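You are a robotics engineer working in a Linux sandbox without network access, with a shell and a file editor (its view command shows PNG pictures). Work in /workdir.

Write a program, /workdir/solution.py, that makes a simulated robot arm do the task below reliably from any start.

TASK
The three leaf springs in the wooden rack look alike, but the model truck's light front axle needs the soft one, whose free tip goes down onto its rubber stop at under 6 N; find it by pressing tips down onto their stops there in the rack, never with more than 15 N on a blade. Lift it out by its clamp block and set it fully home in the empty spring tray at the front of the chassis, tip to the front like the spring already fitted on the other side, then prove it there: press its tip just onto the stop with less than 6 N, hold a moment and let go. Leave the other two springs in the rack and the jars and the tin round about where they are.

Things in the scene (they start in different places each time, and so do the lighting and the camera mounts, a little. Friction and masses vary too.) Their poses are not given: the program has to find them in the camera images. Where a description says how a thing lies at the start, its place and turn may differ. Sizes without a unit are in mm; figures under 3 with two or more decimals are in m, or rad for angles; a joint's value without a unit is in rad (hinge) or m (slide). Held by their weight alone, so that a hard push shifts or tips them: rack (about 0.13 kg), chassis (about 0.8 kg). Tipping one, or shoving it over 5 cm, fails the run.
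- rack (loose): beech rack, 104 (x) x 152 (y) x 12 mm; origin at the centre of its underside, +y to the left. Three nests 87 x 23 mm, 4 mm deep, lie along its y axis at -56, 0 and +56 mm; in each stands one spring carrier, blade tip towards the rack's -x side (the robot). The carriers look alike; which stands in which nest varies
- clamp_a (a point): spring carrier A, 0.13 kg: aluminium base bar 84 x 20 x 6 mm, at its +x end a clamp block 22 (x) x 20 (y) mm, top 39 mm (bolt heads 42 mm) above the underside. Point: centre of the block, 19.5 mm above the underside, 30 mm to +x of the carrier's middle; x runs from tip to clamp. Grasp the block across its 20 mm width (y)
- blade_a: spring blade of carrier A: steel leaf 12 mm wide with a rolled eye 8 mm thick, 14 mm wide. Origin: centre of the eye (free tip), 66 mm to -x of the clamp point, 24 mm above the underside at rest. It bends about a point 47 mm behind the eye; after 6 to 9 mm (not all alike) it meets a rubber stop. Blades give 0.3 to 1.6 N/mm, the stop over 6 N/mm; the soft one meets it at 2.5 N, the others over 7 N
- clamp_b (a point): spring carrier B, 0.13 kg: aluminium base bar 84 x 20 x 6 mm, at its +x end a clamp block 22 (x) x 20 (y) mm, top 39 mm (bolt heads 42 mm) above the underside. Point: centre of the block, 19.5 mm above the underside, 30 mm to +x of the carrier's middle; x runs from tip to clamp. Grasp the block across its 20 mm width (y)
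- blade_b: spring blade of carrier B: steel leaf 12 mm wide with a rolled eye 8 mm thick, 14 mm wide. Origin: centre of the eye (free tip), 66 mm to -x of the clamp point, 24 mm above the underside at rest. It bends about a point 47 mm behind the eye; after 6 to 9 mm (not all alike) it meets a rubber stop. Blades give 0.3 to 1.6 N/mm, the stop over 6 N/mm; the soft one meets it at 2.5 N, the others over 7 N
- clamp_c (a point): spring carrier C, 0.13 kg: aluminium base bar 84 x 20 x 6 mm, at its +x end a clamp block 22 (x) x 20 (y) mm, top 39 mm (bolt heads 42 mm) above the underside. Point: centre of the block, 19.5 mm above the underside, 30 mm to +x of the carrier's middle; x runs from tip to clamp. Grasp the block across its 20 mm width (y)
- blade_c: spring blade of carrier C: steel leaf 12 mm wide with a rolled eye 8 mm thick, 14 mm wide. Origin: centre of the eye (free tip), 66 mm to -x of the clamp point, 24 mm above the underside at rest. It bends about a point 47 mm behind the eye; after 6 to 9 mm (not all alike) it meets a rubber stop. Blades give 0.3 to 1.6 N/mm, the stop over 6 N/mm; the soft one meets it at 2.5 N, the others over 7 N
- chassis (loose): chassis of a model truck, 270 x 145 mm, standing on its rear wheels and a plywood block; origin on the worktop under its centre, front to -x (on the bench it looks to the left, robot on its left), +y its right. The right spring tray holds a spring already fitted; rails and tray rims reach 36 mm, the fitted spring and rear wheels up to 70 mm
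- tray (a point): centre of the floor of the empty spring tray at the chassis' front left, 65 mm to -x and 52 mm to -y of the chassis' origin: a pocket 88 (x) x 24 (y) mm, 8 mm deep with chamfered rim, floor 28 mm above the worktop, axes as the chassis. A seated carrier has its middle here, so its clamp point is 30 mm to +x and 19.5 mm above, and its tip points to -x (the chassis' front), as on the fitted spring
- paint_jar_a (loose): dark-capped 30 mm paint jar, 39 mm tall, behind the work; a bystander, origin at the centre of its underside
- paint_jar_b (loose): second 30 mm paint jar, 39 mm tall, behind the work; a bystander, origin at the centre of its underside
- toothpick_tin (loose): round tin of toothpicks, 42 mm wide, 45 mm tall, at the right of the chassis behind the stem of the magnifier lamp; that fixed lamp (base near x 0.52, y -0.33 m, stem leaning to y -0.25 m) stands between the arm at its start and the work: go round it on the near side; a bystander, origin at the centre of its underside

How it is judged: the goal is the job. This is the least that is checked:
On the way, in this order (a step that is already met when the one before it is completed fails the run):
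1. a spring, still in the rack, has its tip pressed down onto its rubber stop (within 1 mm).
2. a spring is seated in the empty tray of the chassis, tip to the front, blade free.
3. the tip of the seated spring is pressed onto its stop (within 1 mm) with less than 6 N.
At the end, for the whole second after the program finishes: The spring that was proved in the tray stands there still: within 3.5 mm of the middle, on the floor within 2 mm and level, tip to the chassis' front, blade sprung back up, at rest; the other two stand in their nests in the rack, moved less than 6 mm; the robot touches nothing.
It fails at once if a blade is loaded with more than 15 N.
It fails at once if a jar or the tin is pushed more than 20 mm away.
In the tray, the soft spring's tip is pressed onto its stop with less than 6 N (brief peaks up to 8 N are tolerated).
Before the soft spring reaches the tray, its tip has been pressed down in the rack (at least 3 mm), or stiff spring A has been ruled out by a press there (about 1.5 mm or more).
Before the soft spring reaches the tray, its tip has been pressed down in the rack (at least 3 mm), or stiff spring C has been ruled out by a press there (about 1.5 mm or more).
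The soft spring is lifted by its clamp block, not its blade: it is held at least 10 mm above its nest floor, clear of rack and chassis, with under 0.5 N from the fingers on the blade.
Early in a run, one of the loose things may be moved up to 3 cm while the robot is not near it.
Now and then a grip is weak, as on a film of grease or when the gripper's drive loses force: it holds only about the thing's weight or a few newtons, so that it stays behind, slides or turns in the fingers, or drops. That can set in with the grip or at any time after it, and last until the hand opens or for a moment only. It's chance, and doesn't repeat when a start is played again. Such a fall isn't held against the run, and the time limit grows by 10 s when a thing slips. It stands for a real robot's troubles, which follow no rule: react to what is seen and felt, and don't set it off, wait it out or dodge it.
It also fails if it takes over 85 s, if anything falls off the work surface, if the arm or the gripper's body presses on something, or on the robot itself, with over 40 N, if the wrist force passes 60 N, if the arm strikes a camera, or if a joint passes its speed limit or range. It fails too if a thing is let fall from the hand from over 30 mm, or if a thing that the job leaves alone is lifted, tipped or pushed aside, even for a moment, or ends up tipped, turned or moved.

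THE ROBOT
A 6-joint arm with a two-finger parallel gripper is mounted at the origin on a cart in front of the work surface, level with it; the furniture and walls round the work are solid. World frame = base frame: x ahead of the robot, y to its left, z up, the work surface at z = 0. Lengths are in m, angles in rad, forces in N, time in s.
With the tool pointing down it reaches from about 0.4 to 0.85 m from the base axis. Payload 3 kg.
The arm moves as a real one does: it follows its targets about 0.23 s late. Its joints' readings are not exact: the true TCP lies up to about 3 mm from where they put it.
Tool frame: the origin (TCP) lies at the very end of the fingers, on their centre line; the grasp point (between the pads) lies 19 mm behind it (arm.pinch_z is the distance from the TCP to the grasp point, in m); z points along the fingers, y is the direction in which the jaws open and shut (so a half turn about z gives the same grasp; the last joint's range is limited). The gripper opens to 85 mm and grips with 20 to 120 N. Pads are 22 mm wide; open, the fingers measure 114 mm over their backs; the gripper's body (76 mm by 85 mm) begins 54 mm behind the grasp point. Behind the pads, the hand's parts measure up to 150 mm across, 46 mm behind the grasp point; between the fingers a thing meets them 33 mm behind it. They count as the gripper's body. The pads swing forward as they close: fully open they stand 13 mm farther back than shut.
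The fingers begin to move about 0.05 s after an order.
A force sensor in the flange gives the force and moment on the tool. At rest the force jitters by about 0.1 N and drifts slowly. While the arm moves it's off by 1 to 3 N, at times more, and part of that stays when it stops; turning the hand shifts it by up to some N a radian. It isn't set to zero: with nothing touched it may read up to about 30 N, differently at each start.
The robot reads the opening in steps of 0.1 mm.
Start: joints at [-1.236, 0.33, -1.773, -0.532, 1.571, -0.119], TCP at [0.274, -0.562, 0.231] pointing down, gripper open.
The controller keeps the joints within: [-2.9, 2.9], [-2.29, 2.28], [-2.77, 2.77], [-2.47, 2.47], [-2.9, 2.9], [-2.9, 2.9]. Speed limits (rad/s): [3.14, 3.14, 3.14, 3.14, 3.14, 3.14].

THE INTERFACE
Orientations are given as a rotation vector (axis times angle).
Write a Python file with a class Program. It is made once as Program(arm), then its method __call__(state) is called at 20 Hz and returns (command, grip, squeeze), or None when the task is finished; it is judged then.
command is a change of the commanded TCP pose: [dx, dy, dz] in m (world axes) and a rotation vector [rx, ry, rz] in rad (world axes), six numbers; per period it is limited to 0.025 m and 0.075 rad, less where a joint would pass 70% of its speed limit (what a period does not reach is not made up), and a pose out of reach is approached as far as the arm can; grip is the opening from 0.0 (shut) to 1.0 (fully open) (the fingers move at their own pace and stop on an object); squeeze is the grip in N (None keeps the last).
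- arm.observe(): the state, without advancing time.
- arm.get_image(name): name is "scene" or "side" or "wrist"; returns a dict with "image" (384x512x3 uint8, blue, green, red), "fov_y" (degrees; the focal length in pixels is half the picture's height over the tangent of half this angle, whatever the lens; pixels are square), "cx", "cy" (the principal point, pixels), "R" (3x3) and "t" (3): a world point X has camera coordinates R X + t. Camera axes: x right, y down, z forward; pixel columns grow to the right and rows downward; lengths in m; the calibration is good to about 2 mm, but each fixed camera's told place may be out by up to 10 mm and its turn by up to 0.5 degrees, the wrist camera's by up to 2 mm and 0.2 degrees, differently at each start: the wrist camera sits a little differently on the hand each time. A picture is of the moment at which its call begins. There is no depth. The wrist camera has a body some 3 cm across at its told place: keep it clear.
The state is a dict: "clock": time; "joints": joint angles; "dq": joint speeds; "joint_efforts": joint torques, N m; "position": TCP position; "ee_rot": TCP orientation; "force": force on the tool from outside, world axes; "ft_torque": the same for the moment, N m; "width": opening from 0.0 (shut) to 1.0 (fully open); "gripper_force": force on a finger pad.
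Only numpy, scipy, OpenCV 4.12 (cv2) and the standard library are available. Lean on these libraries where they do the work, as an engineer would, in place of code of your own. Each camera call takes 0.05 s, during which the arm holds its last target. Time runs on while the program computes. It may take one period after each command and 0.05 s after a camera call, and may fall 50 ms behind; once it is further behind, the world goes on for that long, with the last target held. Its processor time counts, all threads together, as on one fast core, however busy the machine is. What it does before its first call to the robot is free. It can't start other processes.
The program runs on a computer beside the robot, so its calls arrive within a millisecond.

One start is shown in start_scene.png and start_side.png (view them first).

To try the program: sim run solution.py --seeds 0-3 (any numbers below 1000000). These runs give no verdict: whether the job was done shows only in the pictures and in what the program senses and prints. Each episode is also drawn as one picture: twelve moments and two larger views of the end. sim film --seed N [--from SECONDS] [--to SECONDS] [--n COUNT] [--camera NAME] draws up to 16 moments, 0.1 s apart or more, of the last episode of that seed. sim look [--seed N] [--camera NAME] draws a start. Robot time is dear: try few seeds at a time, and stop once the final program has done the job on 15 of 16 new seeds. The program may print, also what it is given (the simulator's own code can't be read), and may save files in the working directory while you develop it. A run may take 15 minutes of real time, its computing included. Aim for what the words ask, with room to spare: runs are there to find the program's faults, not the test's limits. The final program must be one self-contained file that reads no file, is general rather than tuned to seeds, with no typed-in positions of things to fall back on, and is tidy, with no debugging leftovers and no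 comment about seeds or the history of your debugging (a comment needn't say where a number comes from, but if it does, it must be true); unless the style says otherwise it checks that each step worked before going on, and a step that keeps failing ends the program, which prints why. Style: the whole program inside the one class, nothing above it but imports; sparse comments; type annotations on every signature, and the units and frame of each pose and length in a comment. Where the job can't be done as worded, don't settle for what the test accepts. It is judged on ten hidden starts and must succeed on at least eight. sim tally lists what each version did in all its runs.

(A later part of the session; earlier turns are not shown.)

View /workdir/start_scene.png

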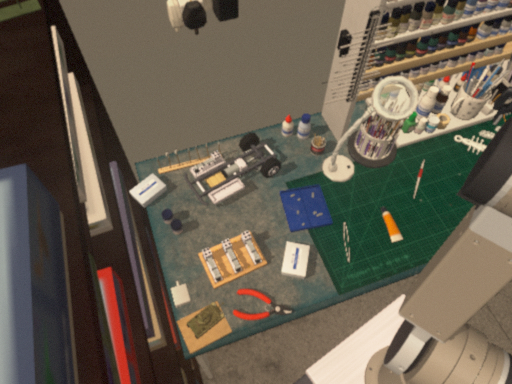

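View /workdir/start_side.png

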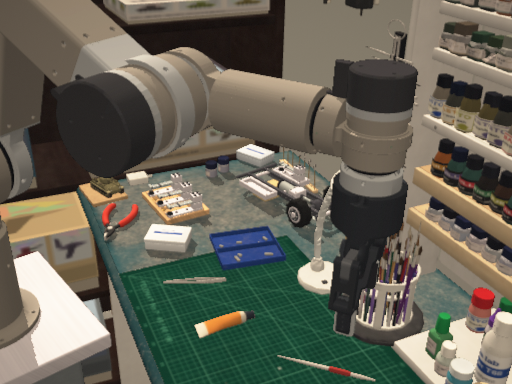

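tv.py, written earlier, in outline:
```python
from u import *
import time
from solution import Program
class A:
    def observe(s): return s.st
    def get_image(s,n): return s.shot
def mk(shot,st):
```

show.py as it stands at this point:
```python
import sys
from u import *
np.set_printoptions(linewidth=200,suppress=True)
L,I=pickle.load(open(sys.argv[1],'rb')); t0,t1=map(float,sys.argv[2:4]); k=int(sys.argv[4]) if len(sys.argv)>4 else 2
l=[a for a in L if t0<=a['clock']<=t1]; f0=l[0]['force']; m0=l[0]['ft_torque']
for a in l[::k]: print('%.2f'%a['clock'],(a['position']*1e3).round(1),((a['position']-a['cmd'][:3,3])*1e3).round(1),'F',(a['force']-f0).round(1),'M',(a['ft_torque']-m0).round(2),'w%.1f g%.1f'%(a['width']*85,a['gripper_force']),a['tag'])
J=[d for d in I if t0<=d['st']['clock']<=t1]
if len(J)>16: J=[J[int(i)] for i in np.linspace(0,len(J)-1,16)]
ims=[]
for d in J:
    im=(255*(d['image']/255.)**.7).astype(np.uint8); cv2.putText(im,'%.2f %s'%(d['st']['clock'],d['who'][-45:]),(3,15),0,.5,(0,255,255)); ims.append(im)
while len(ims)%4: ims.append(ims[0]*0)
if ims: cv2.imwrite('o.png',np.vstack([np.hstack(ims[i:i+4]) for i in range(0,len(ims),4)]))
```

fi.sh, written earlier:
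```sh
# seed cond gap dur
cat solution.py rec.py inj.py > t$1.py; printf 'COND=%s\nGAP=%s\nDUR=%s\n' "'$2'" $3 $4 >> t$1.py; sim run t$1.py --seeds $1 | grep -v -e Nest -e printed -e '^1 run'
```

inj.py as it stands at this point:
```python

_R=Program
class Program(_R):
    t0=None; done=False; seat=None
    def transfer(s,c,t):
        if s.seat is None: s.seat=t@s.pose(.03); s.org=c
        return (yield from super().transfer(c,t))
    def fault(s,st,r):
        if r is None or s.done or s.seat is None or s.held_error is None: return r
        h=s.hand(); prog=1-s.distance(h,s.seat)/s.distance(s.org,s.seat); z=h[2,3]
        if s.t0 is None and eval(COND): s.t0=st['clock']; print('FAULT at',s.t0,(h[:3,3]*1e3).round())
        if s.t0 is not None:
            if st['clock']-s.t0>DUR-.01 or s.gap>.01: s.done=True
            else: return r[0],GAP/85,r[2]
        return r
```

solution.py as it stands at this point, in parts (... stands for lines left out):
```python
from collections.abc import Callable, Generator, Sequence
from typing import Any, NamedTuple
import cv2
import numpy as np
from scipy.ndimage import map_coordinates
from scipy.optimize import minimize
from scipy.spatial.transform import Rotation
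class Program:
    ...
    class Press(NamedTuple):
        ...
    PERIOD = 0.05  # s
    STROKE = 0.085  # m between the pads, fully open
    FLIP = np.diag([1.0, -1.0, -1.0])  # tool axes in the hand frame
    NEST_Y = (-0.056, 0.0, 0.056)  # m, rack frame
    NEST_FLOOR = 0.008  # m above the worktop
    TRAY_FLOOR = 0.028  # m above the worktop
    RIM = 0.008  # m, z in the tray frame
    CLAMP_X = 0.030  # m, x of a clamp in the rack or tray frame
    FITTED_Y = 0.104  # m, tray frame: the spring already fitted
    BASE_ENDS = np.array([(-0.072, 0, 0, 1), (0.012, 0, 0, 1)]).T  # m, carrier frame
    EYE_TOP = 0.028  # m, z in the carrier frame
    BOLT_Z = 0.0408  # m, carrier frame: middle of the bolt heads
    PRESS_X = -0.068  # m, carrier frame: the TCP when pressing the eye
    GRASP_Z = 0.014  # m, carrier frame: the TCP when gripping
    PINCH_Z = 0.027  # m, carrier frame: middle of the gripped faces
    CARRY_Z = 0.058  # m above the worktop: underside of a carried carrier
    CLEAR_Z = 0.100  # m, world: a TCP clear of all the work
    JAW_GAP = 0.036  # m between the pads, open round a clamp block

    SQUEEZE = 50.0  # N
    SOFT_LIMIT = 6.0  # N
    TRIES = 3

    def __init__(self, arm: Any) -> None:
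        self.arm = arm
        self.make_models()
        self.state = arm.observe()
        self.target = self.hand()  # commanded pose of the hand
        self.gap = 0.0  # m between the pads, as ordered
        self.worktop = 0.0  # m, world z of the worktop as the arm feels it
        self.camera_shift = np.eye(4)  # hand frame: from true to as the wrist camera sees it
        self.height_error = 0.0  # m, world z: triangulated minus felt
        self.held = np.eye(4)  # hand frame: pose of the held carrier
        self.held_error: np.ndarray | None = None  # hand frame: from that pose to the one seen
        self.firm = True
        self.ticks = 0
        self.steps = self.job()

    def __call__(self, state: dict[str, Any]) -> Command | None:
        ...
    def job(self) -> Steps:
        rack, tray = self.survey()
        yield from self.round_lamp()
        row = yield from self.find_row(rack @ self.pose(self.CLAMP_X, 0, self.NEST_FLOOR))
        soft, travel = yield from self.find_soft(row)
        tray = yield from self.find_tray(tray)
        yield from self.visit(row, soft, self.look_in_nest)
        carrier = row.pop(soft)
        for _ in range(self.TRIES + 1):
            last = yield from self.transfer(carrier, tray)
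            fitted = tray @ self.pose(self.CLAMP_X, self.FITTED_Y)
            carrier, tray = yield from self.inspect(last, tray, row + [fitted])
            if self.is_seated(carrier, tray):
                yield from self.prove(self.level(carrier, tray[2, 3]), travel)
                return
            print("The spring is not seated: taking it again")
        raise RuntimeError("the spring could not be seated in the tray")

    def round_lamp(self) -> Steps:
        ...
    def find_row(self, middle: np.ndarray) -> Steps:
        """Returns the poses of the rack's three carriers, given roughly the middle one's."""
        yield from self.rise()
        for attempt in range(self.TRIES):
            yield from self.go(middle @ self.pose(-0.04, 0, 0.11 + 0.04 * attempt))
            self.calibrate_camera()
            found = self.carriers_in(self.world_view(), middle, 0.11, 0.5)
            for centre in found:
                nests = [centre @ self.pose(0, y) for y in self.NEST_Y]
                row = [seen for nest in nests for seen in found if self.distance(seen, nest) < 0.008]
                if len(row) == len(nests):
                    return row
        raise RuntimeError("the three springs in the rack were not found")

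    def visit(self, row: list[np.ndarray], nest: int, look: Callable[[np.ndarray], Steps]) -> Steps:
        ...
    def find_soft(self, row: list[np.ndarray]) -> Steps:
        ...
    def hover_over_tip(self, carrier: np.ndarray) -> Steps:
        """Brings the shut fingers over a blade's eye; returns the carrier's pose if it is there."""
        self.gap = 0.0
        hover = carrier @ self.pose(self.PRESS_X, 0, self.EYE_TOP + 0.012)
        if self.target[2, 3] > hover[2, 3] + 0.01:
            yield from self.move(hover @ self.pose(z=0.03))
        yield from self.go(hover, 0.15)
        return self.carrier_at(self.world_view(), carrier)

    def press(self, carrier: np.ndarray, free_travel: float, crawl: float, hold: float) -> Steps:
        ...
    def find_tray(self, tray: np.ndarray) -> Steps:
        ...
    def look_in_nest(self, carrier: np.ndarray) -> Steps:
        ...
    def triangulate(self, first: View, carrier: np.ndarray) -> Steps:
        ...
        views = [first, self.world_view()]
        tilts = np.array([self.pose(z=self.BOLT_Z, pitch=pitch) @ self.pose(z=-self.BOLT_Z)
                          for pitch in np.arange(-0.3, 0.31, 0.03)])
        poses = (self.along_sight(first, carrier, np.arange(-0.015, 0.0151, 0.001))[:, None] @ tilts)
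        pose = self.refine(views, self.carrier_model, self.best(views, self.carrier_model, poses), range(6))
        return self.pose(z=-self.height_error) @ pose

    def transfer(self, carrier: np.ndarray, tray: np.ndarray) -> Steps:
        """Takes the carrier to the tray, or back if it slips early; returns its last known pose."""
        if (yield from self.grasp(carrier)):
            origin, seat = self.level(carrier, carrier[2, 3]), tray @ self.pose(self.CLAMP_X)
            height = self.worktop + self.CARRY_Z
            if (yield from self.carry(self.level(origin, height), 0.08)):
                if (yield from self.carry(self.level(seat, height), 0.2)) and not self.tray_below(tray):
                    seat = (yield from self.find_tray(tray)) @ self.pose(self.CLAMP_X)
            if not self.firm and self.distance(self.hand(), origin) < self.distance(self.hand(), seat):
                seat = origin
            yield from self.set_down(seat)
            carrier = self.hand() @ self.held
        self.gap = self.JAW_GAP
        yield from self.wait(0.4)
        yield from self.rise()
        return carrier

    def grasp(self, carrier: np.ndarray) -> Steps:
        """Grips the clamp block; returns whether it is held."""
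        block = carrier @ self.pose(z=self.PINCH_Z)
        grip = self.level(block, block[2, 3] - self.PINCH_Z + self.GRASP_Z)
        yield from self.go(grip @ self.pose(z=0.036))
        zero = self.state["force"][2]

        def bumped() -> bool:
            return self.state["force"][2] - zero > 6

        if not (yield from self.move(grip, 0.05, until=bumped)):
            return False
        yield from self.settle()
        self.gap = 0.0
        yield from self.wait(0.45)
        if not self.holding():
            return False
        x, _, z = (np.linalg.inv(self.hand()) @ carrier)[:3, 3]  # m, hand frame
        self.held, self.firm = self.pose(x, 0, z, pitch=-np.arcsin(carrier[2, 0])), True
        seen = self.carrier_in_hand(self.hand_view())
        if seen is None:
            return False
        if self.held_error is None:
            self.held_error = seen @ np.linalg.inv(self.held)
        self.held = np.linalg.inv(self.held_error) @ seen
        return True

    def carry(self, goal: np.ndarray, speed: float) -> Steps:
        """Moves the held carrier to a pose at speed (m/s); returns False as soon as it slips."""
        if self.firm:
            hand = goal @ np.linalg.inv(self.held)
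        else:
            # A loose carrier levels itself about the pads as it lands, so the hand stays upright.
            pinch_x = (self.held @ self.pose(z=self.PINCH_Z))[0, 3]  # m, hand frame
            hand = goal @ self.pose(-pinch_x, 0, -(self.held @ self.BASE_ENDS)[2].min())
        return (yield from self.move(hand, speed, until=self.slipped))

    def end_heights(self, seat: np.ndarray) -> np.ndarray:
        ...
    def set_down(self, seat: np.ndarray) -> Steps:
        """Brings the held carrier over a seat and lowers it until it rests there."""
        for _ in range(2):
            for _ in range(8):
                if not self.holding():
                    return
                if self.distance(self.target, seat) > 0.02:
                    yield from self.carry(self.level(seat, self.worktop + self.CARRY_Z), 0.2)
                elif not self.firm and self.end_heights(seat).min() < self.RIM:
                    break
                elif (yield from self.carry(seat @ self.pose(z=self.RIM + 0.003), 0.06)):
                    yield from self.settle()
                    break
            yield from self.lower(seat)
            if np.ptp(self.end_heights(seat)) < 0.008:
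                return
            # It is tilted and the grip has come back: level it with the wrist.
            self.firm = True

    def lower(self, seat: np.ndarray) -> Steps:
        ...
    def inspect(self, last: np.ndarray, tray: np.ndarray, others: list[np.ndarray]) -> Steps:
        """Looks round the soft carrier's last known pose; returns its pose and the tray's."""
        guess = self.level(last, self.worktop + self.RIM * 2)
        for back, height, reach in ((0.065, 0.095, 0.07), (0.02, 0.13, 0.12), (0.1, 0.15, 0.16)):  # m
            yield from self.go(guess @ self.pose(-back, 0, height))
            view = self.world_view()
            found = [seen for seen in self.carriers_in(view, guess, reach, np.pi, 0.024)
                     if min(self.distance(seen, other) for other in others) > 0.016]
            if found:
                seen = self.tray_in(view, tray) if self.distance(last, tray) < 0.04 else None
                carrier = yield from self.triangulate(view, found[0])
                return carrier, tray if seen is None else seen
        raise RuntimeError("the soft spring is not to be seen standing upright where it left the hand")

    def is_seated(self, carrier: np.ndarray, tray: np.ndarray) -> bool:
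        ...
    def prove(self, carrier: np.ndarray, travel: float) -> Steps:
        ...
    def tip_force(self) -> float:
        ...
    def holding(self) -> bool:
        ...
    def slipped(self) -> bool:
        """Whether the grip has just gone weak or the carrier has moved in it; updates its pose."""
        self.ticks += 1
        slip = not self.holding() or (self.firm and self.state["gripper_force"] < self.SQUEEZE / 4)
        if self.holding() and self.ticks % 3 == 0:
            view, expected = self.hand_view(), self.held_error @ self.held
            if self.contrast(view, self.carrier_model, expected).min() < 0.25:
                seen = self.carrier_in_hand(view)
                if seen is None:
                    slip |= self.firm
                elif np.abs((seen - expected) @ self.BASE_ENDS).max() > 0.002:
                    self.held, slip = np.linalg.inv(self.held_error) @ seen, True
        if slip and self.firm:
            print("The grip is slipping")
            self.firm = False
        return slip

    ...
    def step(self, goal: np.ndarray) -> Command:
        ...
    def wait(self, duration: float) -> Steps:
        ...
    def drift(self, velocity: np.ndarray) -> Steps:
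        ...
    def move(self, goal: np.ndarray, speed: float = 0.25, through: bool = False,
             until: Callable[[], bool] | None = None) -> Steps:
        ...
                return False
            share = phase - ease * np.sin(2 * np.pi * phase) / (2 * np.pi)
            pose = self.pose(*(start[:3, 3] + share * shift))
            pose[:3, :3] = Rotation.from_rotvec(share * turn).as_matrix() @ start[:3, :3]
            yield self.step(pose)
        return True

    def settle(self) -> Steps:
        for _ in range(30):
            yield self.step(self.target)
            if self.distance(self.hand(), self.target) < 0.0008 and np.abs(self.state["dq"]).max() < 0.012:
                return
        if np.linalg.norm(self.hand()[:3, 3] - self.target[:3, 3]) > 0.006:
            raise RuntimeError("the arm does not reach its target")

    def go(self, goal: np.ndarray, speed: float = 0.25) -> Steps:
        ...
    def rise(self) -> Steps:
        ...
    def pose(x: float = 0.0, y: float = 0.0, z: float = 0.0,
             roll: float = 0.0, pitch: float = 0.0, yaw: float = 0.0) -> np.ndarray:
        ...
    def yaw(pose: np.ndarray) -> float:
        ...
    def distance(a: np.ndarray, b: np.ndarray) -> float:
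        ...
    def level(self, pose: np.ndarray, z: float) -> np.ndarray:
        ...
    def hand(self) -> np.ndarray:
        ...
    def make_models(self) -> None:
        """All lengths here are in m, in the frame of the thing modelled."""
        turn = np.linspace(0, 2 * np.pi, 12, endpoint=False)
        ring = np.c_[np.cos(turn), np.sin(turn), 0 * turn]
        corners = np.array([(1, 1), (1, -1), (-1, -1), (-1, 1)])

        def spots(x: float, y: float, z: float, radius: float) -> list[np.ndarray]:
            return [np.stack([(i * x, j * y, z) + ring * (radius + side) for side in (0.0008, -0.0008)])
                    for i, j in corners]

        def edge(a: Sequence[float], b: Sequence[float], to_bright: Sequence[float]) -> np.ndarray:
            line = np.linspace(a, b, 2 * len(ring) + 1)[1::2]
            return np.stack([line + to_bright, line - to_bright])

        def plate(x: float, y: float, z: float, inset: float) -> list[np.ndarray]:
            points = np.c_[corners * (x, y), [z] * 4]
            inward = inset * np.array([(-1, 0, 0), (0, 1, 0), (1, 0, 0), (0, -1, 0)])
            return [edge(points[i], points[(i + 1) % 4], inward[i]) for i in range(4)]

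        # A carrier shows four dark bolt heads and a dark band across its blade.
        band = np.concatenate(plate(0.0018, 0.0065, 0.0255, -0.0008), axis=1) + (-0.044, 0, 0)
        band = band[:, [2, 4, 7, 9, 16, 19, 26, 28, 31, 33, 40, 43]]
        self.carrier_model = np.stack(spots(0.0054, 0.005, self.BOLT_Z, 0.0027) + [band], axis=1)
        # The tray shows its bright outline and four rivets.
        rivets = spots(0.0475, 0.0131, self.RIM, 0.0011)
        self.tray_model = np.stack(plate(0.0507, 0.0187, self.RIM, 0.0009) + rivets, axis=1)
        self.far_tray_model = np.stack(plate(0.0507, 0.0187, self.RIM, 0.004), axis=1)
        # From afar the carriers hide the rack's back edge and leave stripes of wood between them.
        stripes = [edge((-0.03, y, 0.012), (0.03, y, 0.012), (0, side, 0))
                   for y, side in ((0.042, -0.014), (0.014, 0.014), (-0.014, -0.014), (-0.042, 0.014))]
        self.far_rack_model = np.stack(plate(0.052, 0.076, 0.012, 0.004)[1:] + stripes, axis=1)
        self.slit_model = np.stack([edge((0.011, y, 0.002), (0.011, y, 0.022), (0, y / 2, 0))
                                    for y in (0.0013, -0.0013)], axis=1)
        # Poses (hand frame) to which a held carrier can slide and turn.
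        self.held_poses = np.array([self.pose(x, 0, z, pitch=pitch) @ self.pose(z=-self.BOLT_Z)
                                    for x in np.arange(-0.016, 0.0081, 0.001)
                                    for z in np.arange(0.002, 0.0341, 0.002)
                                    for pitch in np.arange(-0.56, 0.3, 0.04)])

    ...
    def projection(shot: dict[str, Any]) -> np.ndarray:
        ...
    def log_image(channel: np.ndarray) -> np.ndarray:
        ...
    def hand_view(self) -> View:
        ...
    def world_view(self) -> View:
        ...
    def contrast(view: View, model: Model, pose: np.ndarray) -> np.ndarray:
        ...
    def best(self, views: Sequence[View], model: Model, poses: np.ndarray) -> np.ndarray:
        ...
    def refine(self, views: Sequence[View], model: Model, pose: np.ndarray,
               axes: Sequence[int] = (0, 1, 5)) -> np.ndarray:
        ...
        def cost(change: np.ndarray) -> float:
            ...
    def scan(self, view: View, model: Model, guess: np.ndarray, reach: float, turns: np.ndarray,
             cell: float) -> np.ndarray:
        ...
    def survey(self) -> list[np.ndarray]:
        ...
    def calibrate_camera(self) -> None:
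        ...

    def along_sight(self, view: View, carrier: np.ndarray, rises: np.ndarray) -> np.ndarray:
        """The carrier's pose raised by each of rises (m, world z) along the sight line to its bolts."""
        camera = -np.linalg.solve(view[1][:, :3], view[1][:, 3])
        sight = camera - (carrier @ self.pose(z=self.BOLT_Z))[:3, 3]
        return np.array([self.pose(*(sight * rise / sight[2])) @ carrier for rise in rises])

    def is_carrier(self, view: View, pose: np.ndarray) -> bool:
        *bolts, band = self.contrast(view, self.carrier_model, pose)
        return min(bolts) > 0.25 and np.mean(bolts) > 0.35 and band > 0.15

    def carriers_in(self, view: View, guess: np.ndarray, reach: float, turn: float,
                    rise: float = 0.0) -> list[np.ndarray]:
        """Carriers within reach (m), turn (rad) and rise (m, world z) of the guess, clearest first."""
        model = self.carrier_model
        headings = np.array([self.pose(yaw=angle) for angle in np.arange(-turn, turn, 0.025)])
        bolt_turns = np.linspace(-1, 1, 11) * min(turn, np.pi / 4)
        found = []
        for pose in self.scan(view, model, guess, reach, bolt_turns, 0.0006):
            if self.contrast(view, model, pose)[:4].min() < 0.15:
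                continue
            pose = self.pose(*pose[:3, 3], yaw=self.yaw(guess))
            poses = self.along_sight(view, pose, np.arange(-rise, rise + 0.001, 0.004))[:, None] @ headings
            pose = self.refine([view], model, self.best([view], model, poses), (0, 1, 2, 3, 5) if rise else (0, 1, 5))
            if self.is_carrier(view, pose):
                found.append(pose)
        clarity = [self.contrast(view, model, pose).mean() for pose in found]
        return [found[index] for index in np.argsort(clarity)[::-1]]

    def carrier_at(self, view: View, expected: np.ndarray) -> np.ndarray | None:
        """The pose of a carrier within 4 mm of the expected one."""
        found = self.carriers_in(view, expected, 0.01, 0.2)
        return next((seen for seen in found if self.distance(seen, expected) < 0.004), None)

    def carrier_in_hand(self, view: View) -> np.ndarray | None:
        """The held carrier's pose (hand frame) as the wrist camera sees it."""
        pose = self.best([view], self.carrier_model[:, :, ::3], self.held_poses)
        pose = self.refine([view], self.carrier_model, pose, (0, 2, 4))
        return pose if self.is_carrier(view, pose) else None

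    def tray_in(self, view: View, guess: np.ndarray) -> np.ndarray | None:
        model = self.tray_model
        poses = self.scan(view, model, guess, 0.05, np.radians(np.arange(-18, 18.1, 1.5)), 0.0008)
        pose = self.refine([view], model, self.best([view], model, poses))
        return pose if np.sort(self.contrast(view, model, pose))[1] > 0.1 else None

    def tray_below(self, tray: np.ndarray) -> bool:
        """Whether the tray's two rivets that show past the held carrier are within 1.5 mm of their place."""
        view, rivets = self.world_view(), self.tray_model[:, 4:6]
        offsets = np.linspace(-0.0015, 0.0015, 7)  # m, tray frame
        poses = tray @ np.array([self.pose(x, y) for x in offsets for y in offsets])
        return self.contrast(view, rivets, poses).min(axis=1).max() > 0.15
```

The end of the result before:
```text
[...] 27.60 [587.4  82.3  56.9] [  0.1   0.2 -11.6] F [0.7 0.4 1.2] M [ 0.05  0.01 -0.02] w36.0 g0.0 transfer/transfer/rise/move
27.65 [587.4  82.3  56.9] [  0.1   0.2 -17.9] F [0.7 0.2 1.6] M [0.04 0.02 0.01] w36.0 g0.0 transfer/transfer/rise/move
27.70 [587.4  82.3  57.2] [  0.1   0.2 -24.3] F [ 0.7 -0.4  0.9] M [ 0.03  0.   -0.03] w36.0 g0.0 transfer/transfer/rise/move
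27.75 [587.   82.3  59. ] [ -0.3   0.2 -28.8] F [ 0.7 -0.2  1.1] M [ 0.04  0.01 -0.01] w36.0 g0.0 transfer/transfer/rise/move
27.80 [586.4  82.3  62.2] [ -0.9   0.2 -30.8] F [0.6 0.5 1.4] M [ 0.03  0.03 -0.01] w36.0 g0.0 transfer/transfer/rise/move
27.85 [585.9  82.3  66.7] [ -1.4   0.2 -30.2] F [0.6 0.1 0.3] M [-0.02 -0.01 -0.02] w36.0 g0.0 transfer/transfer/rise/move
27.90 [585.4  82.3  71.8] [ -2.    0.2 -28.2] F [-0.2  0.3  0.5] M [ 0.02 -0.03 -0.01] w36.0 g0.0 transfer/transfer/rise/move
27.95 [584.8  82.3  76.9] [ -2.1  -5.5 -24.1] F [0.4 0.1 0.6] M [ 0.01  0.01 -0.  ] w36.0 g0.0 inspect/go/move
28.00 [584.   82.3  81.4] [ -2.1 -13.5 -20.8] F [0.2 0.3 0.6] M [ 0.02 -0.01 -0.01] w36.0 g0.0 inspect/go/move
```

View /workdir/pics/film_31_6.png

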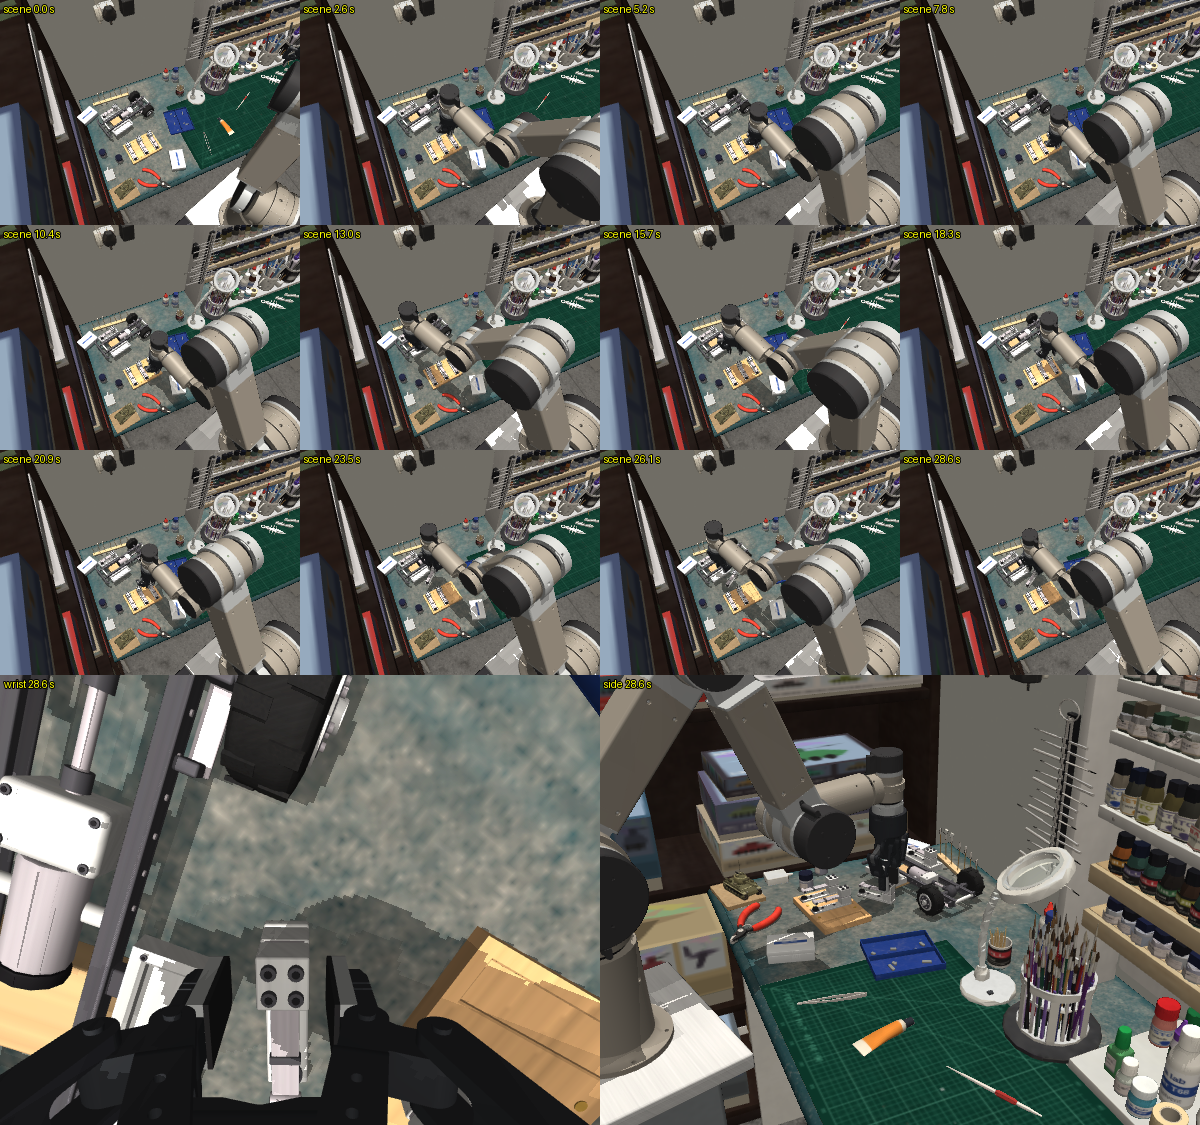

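```bash
cd /workdir; cat > th.py <<'E'
from tv import *
np.set_printoptions(linewidth=200,suppress=True)
for fn in sorted(glob.glob('d/r_*')):
    L,I=pickle.load(open(fn,'rb')); J=[d for d in I if 'transfer' in d['who']]
    if not J: continue
    P=mk(J[0],J[0]['st']); P.camera_shift=J[0]['shift']; out=[]; cs=[]
    for d in J[:4]+J[4:24:4]:
        P.arm.shot=d; P.arm.st=d['st']; v=P.hand_view(); p=P.carrier_in_hand(v)
        out.append(None if p is None else [f(p)[i] for i in (0,2,4)])
        if p is not None: cs.append(P.contrast(v,P.carrier_model,p))
    print(fn[4:9],out,np.min(cs,0).round(2) if cs else '')
E
python3 th.py; python3 show.py d/r_24682335320.pkl 20.2 20.9 20 >/dev/null; python3 -c "
import cv2; a=cv2.imread('o.png'); cv2.imwrite('o.png',cv2.resize(np.hstack([a[200:384,170+512*i:320+512*i] for i in range(3)]),None,fx=4,fy=4))" 2>/dev/null || python3 -c "
import cv2,numpy as np; a=cv2.imread('o.png'); cv2.imwrite('o.png',cv2.resize(np.hstack([a[200:384,170+512*i:320+512*i] for i in range(3)]),None,fx=4,fy=4))"
```

View /workdir/o.png

```text
23774 [[1.5, -13.4, 0.4], [1.4, -13.5, 0.4], [1.5, -13.5, 0.4], [1.5, -13.4, 0.4], [1.7, -13.1, 0.4], [1.3, -13.7, 0.5], [1.5, -13.4, 0.4], [0.8, -14.4, 0.5]] [0.68 0.68 0.67 0.69 0.47]
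23780 [[1.8, -13.4, 0.1], [2.0, -13.1, -0.0], [2.3, -12.8, -0.2], [2.1, -12.9, -0.1], [2.1, -12.9, -0.1], [2.1, -12.9, -0.1], [2.2, -12.9, -0.1], [1.4, -13.9, 0.4], [1.6, -13.8, 0.5]] [0.61 0.61 0.63 0.5  0.51]
23784 [[1.4, -13.1, 0.1], [1.5, -13.0, 0.0], [1.3, -13.2, 0.1], [1.5, -13.0, 0.0], [1.6, -12.9, -0.0], [1.5, -13.0, 0.0], [1.5, -13.0, -0.0], [1.7, -12.9, -0.1], [1.8, -12.7, -0.2]] [0.76 0.76 0.75 0.75 0.47]
23870 [[1.3, -13.3, 0.5], [1.5, -13.3, 0.4], [1.7, -13.4, 0.3], [1.1, -21.2, 0.3]] [0.69 0.68 0.66 0.67 0.53]
23872 [[-5.8, -17.0, 8.1], None, [-5.4, -16.7, 7.8], [-5.2, -17.2, 7.2], [-4.9, -17.3, 6.7], [-5.4, -17.3, 7.4], [1.0, -15.8, 0.0], [-5.8, -17.6, 7.6]] [0.71 0.72 0.7  0.71 0.16]
23874 [[1.2, -12.8, 0.6], [1.3, -12.6, 0.5], [1.6, -12.4, 0.3], [1.6, -12.4, 0.3], [1.6, -12.5, 0.3], [1.5, -12.5, 0.4], [1.6, -12.4, 0.3], [1.4, -12.6, 0.4]] [0.82 0.82 0.81 0.81 0.62]
23888 [[-6.2, -18.6, 6.9], [-5.4, -18.0, 6.3], [-6.0, -18.2, 7.1], [-5.8, -18.3, 6.8], [-5.6, -18.4, 6.3], None, [-5.9, -18.2, 6.9], [-6.2, -18.1, 7.4], [0.1, -16.4, 0.3]] [0.79 0.79 0.78 0.79 0.16]
23933 [[0.2, -14.9, 0.7], [0.3, -14.7, 0.6], [0.4, -14.8, 0.6], [0.4, -14.6, 0.6], [0.3, -14.8, 0.6], [0.4, -14.6, 0.6], [0.4, -14.8, 0.7], [0.8, -14.5, 0.3], [0.5, -14.6, 0.5]] [0.73 0.74 0.74 0.72 0.57]
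23942 [[1.3, -13.3, 0.4], [1.2, -13.3, 0.5], [1.1, -13.5, 0.5], [1.0, -13.6, 0.5], [1.3, -13.3, 0.3], [1.1, -13.5, 0.5], [1.6, -13.2, 0.2], [1.4, -13.4, 0.2]] [0.83 0.83 0.82 0.82 0.52]
23943 [[1.1, -14.8, 0.3], [1.4, -14.4, 0.2], [1.4, -14.5, 0.2], [1.2, -14.7, 0.2], [1.6, -14.2, 0.1], [1.3, -14.6, 0.2], [1.1, -14.8, 0.4], [1.3, -14.5, 0.2], [1.2, -14.7, 0.3]] [0.73 0.73 0.72 0.72 0.48]
23953 [[1.1, -13.7, 0.2], [1.0, -13.9, 0.3], [1.1, -13.7, 0.2], [1.1, -13.7, 0.2], [1.5, -13.3, 0.1], [1.2, -13.6, 0.2], [1.4, -13.4, 0.1], [1.3, -13.6, 0.1], [1.0, -14.0, 0.3]] [0.61 0.62 0.66 0.67 0.58]
24341 [[0.3, -13.0, 0.8], [0.4, -13.0, 0.7], [0.5, -12.8, 0.7], [0.5, -12.8, 0.7], [0.3, -13.0, 0.7], [0.3, -13.0, 0.8], [0.4, -12.9, 0.7], [0.2, -13.2, 0.8], [0.4, -12.9, 0.8]] [0.85 0.85 0.84 0.85 0.67]
24347 [[1.7, -11.8, 0.4], [1.6, -12.0, 0.3], [1.5, -12.1, 0.4], [1.4, -12.3, 0.5], [1.7, -11.8, 0.3], [1.5, -12.1, 0.4], [1.3, -12.3, 0.5], [1.5, -12.2, 0.3], [1.3, -12.7, 0.4]] [0.69 0.69 0.66 0.67 0.52]
24371 [[2.4, -12.3, -0.1], [2.5, -12.2, -0.1], [2.6, -12.2, -0.1], [2.7, -12.1, -0.2], [2.8, -12.0, -0.2], [2.5, -12.3, -0.1], [2.6, -12.2, -0.1], [2.5, -12.5, -0.1], [2.6, -12.3, -0.1]] [0.64 0.71 0.74 0.75 0.6 ]
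24556 [[2.9, -10.5, -0.4], [3.0, -10.5, -0.4], [3.0, -10.5, -0.4], [2.9, -10.6, -0.4], [3.0, -10.5, -0.4], [2.7, -10.9, -0.3], [2.8, -10.9, -0.3], [3.1, -10.5, -0.4], [2.9, -10.8, -0.4]] [0.65 0.62 0.61 0.63 0.51]
24563 [[1.7, -11.9, 0.4], [1.6, -12.1, 0.5], [1.5, -12.2, 0.5], [1.5, -12.0, 0.5], [1.7, -11.9, 0.4], [1.5, -12.2, 0.5], [1.2, -12.5, 0.6], [1.6, -12.3, 0.2], [1.3, -12.7, 0.4]] [0.69 0.68 0.66 0.67 0.51]
24566 [[1.4, -12.0, 0.1], [1.4, -12.0, 0.1], [1.5, -11.8, 0.0], [1.6, -11.8, 0.0], [1.5, -11.9, 0.1], [1.6, -11.8, 0.0], [2.2, -11.1, -0.1], [1.6, -11.9, 0.0], [1.7, -11.8, 0.0]] [0.68 0.69 0.7  0.7  0.6 ]
24577 [[2.6, -12.0, -0.1], [2.6, -12.0, 0.0], [2.8, -11.9, -0.2], [2.6, -12.1, -0.1], [2.9, -11.7, -0.2], [2.7, -12.0, -0.1], [2.5, -12.2, -0.1], [2.8, -11.9, -0.2], [2.5, -12.5, -0.0]] [0.66 0.71 0.72 0.75 0.6 ]
24682 [[-4.7, -16.3, 7.0], [1.3, -14.8, -0.1], [-4.6, -16.1, 6.9], [-4.6, -15.9, 7.0], None, [-4.8, -15.8, 7.3], [5.3, -23.4, -4.1], [5.0, -20.2, -4.1], [-3.9, -16.0, 7.2]] [0.72 0.73 0.71 0.7  0.16]
24792 [[1.5, -12.2, 0.4], [1.6, -12.1, 0.4], [1.4, -12.3, 0.5], [1.3, -12.4, 0.6], [1.6, -12.1, 0.4], [1.3, -12.4, 0.6], [1.8, -12.2, 0.1], [1.7, -12.3, 0.1], [1.9, -12.1, 0.1]] [0.83 0.83 0.82 0.82 0.5 ]
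24850 [[1.5, -13.6, 0.3], [1.6, -13.5, 0.2], [2.0, -13.0, -0.0], [2.1, -12.9, -0.1], [1.9, -13.1, 0.1], [1.9, -13.2, 0.0], [1.5, -13.6, 0.3], [1.4, -13.6, 0.3], [1.6, -13.4, 0.3]] [0.73 0.74 0.72 0.72 0.5 ]
```

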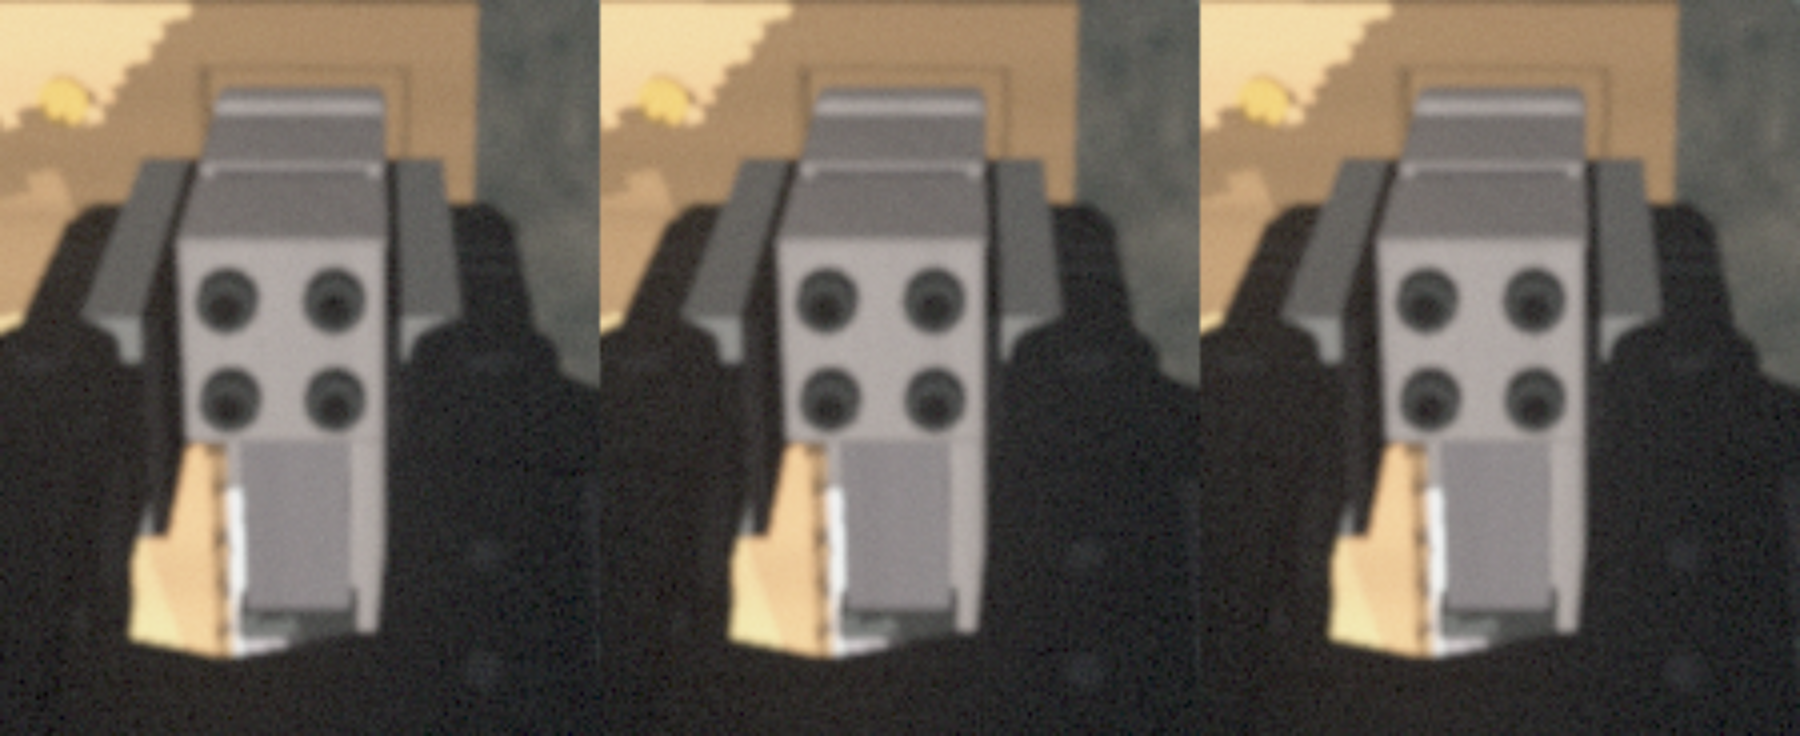

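```bash
cd /workdir; python3 - <<'E'
s=open('solution.py').read()
def rep(a,b):
    global s
    assert s.count(a)==1,(s.count(a),a); s=s.replace(a,b)
def between(a,b,new):
    global s
    i=s.index(a); j=s.index(b,i); s=s[:i]+new+s[j:]
rep("self.held_error: np.ndarray | None = None  #","self.held_error = np.eye(4)  #")
rep('''        for _ in range(self.TRIES + 1):
            last = yield from self.transfer(carrier, tray)
''','''        for attempt in range(self.TRIES + 1):
            last = yield from self.transfer(carrier, tray, stray=attempt > 0)
''')
rep('''    def transfer(self, carrier: np.ndarray, tray: np.ndarray) -> Steps:''','''    def transfer(self, carrier: np.ndarray, tray: np.ndarray, stray: bool) -> Steps:''')
rep('''        if (yield from self.grasp(carrier)):''','''        if (yield from self.grasp(carrier, stray)):''')
rep('''            carrier = self.hand() @ self.held
        self.gap = self.JAW_GAP
''','''            carrier = self.hand() @ self.held
        self.gap = self.JAW_GAP
''')
rep("JAW_GAP = 0.036","JAW_GAP = 0.032")
between("    def grasp(","    def carry(",'''    def grasp(self, carrier: np.ndarray, stray: bool) -> Steps:
        """Grips the clamp block; returns whether it is held. A stray carrier may stand in a tight spot."""
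        block = carrier @ self.pose(z=self.PINCH_Z)
        grip = self.level(block, block[2, 3] - self.PINCH_Z + self.GRASP_Z)
        self.gap = 0.026 + 0.025 * abs(carrier[2, 1]) if stray else self.JAW_GAP
        yield from self.go(grip @ self.pose(z=0.034))
        zero = self.state["force"][2]

        def bumped() -> bool:
            return self.state["force"][2] - zero > 4.5

        if not (yield from self.move(grip, 0.013 if stray else 0.04, until=bumped)):
            yield from self.halt()
            if self.target[2, 3] > block[2, 3] + 0.004:
                return False
        yield from self.settle()
        self.gap = 0.0
        yield from self.wait(0.45)
        if not self.holding():
            return False
        x, _, z = (np.linalg.inv(self.hand()) @ carrier)[:3, 3]  # m, hand frame
        self.held, self.firm = self.pose(x, 0, z, pitch=-np.arcsin(carrier[2, 0])), True
        view = self.hand_view()
        offsets = np.linspace(-0.005, 0.005, 11)  # m, carrier frame
        poses = self.held @ np.array([self.pose(x, 0, z) for x in offsets for z in offsets])
        seen = self.refine([view], self.carrier_model, self.best([view], self.carrier_model, poses), (0, 1, 2))
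        self.held_error = seen @ np.linalg.inv(self.held)
        return self.shows_bolts(view, seen)

''')
rep('''        return (yield from self.move(hand, speed, until=self.slipped))
''','''        if (yield from self.move(hand, speed, until=self.slipped)):
            return True
        if self.target[2, 3] < self.hand()[2, 3] - 0.005:
            yield from self.halt()
        return False
''')
rep('''            for _ in range(8):
                if not self.holding():
                    return
                if self.distance''','''            while self.holding():
                if self.distance''')
rep("self.RIM + 0.003), 0.06)","self.RIM + 0.003), 0.035)")
rep("            if np.ptp(self.end_heights(seat)) < 0.008:","            if not self.holding() or np.ptp(self.end_heights(seat)) < 0.01:")
between("            view, expected = self.hand_view(), self.held_error","        if slip and self.firm:",'''            view, expected = self.hand_view(), self.held_error @ self.held
            if not self.shows_bolts(view, expected):
                seen = self.carrier_in_hand(view, expected)
                if seen is None:
                    slip |= self.firm
                elif np.abs((seen - expected) @ self.BASE_ENDS).max() > 0.002:
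                    self.held, slip = np.linalg.inv(self.held_error) @ seen, True
''')
rep('''    def settle(self)''','''    def halt(self) -> Steps:
        """Calls off the part of a descent that the arm has yet to make."""
        lag = self.hand()[2, 3] - self.target[2, 3]
        yield self.step(self.pose(z=np.clip(lag + 0.001, 0, 0.02)) @ self.target)

    def settle(self)''')
between("    def is_carrier(","    def carriers_in(",'''    def shows_bolts(self, view: View, carrier: np.ndarray) -> bool:
        bolts = self.contrast(view, self.carrier_model, carrier)[:4]
        return bolts.min() > 0.25 and bolts.mean() > 0.38

''')
rep("            if self.is_carrier(view, pose):","            if self.shows_bolts(view, pose):")
rep('''                     if min(self.distance(seen, other) for other in others) > 0.016]''','''                     if self.contrast(view, self.carrier_model, seen)[4] > 0.15
                     and min(self.distance(seen, other) for other in others) > 0.016]''')
between("    def carrier_in_hand(","    def tray_in(",'''    def carrier_in_hand(self, view: View, expected: np.ndarray) -> np.ndarray | None:
        """The held carrier's pose as the wrist camera sees it; both poses in the hand frame."""
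        poses = self.pose(0, expected[1, 3]) @ self.held_poses
        score = self.contrast(view, self.carrier_model[:, :, ::3], poses).mean(axis=1)
        turned = np.abs(poses[:, 0, 2] - expected[0, 2])
        pose = self.refine([view], self.carrier_model, poses[np.argmax(score - 0.1 * turned)], (0, 2, 4))
        return pose if self.shows_bolts(view, pose) else None

''')
rep("np.arange(-0.016, 0.0081, 0.001)","np.arange(-0.018, 0.0081, 0.001)")
rep("np.arange(-0.56, 0.3, 0.04)","np.arange(-0.64, 0.05, 0.04)")
open('solution.py','w').write(s)
s=open('inj.py').read()
s=s.replace("transfer(s,c,t)","transfer(s,c,t,stray)").replace("transfer(c,t)","transfer(c,t,stray)").replace("s.held_error is None","np.array_equal(s.held_error,np.eye(4))")
open('inj.py','w').write(s)
E
cat > ts.py <<'E'
# margins of the world-view detections over all recorded pictures
from tv import *
np.set_printoptions(linewidth=200,suppress=True)
for fn in sorted(glob.glob('d/r_*')):
    L,I=pickle.load(open(fn,'rb')); cs=[]; ts=[]; rv=[]; tray=None
    for d in I:
        if d['name']!='wrist' or 'world_view' not in d['who']: continue
        P=mk(d,d['st']); P.camera_shift=d['shift']; v=P.world_view(); h=P.hand(); w=d['who']
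        if 'find_tray' in w or w.startswith('inspect/world'):
            g=P.level(h@P.pose(.04),.028+d['worktop']); t=P.tray_in(v,g)
            if t is not None: ts.append(np.sort(P.contrast(v,P.tray_model,t))[:2]); tray=t
            elif 'find_tray' in w: print('no tray',w)
        elif 'tray_below' in w:
            o=np.linspace(-.0015,.0015,7); rv.append(P.contrast(v,P.tray_model[:,4:6],tray@np.array([P.pose(x,y) for x in o for y in o])).min(1).max())
        elif 'hover' in w or 'find_row' in w or 'find_carr' in w:
            z=(.028 if 'prove' in w else .008)+d['worktop']; g=P.level(h@P.pose(.068 if 'hover' in w else .04),z)
            c=P.carriers_in(v,g,.01 if 'hover' in w else .11,.2 if 'hover' in w else .5)
            if len(c)!=(1 if 'hover' in w else 3): print('count',len(c),w,[(f(k)[:2],P.contrast(v,P.carrier_model,k).round(2)) for k in c[3:]])
            for k in c[:3]: q=P.contrast(v,P.carrier_model,k); cs.append((q[:4].min(),q[:4].mean(),q[4]))
    print(fn[4:9],'carrier',np.min(cs,0).round(2),'tray',np.min(ts,0).round(2),'rivets',np.round(rv,2))
E
python3 ts.py
```

```bash
cd /workdir; bash fi.sh 6 'prog>.55' 20.5 .5; bash fi.sh 4 'prog>.6' 19.88 9
```

```text
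23774 carrier [0.48 0.48 0.25] tray [0.39 0.39] rivets []
23780 carrier [0.61 0.61 0.42] tray [0.25 0.3 ] rivets []
23784 carrier [0.54 0.61 0.38] tray [0.26 0.33] rivets []
23870 carrier [0.57 0.6  0.44] tray [0.32 0.35] rivets []
23872 carrier [0.55 0.58 0.32] tray [0.18 0.35] rivets []
count 2 prove/hover_over_tip/world_view/hand_view []
23874 carrier [0.31 0.48 0.1 ] tray [0.33 0.43] rivets []
23888 carrier [0.49 0.55 0.4 ] tray [0.34 0.42] rivets []
23933 carrier [0.55 0.57 0.39] tray [0.34 0.36] rivets []
count 2 prove/hover_over_tip/world_view/hand_view []
23942 carrier [0.26 0.51 0.07] tray [0.39 0.4 ] rivets []
23943 carrier [0.6  0.6  0.36] tray [0.35 0.44] rivets []
23953 carrier [0.53 0.54 0.38] tray [0.37 0.39] rivets []
24341 carrier [0.61 0.62 0.43] tray [0.3  0.38] rivets [0.62]
24347 carrier [0.56 0.6  0.45] tray [0.29 0.29] rivets [0.56]
24371 carrier [0.59 0.61 0.46] tray [-0.02  0.28] rivets [0.52]
24556 carrier [0.4  0.45 0.31] tray [0.3  0.34] rivets [0.5]
count 2 prove/hover_over_tip/world_view/hand_view []
24563 carrier [ 0.29  0.49 -0.03] tray [0.29 0.33] rivets [0.57]
24566 carrier [0.49 0.52 0.28] tray [0.24 0.33] rivets [0.48]
24577 carrier [0.59 0.61 0.46] tray [-0.    0.19] rivets [0.53]
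24682 carrier [0.55 0.58 0.32] tray [0.15 0.3 ] rivets [0.61]
24792 carrier [0.55 0.59 0.43] tray [0.4  0.44] rivets []
24850 carrier [0.6  0.61 0.36] tray [0.28 0.31] rivets [0.56]
```

```text
seed 6: ran (63.27 s, 0.87 s of it while the program computed)
  peaks (forces smoothed over 0.04 s; joint_speed as a share of its limit): {'wrist_N': 29.22, 'joint_speed': 0.44}
    FAULT at 23.5 [584.  82.  75.]
    The grip is slipping
    seat [ 28.8 -44.  -26.8] [ 0.3  0.2 27.1]
    The spring is not seated: taking it again
    seat [ 28.7 -44.6 -27.2] [-0.1  0.2 27.1]
    The spring is not seated: taking it again
    seat [ 28.7 -44.7 -27.1] [-0.4  0.4 27. ]
    The spring is not seated: taking it again
    tray_below false
    seat [0.3 0.2 0.9] [-0.3  0.4 -0.1]
    Proved: stop met at 2.4 N, held at 3.9 N
    round_lamp@0.0 find_row@1.2 find_soft@3.2 find_tray@11.0 visit@14.6 transfer@17.9 inspect@24.8 transfer@26.9 inspect@30.6 transfer@32.9 inspect@36.8 transfer@39.0 inspect@51.5 prove@53.6 @61.9
    /workdir/d/r_25107743662.pkl herr 1.5 worktop -1.1 shift 0.7 peak rack 3.7 tray 3.9
seed 6 drawn, picture: /workdir/pics/film_34_6.png
seed 4: ran (61.56 s, 0.66 s of it while the program computed)
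  peaks (forces smoothed over 0.04 s; joint_speed as a share of its limit): {'wrist_N': 16.63, 'joint_speed': 0.41}
    FAULT at 23.1 [613.  49.  75.]
    The grip is slipping
    seat [ 14.7 -37.4 -27.2] [-0.5  0.4 10.1]
    The spring is not seated: taking it again
    seat [ 14.8 -37.4 -27.4] [-0.6  0.2 10.2]
    The spring is not seated: taking it again
    seat [ 14.7 -37.4 -27.2] [-0.5  0.4 10.2]
    The spring is not seated: taking it again
    seat [ 14.7 -37.4 -27.3] [-0.3  0.2 10.3]
    The spring is not seated: taking it again
    Stopped: the spring could not be seated in the tray
    round_lamp@0.0 find_row@1.2 find_soft@3.4 find_tray@10.9 visit@14.4 transfer@17.5 inspect@41.1 transfer@43.3 inspect@46.8 transfer@48.9 inspect@52.5 transfer@54.5 inspect@58.1 @60.2
    /workdir/d/r_25182513377.pkl herr -1.4 worktop -1.0 shift 1.4 peak rack 3.6 tray 0.0
seed 4 drawn, picture: /workdir/pics/film_35_4.png
```

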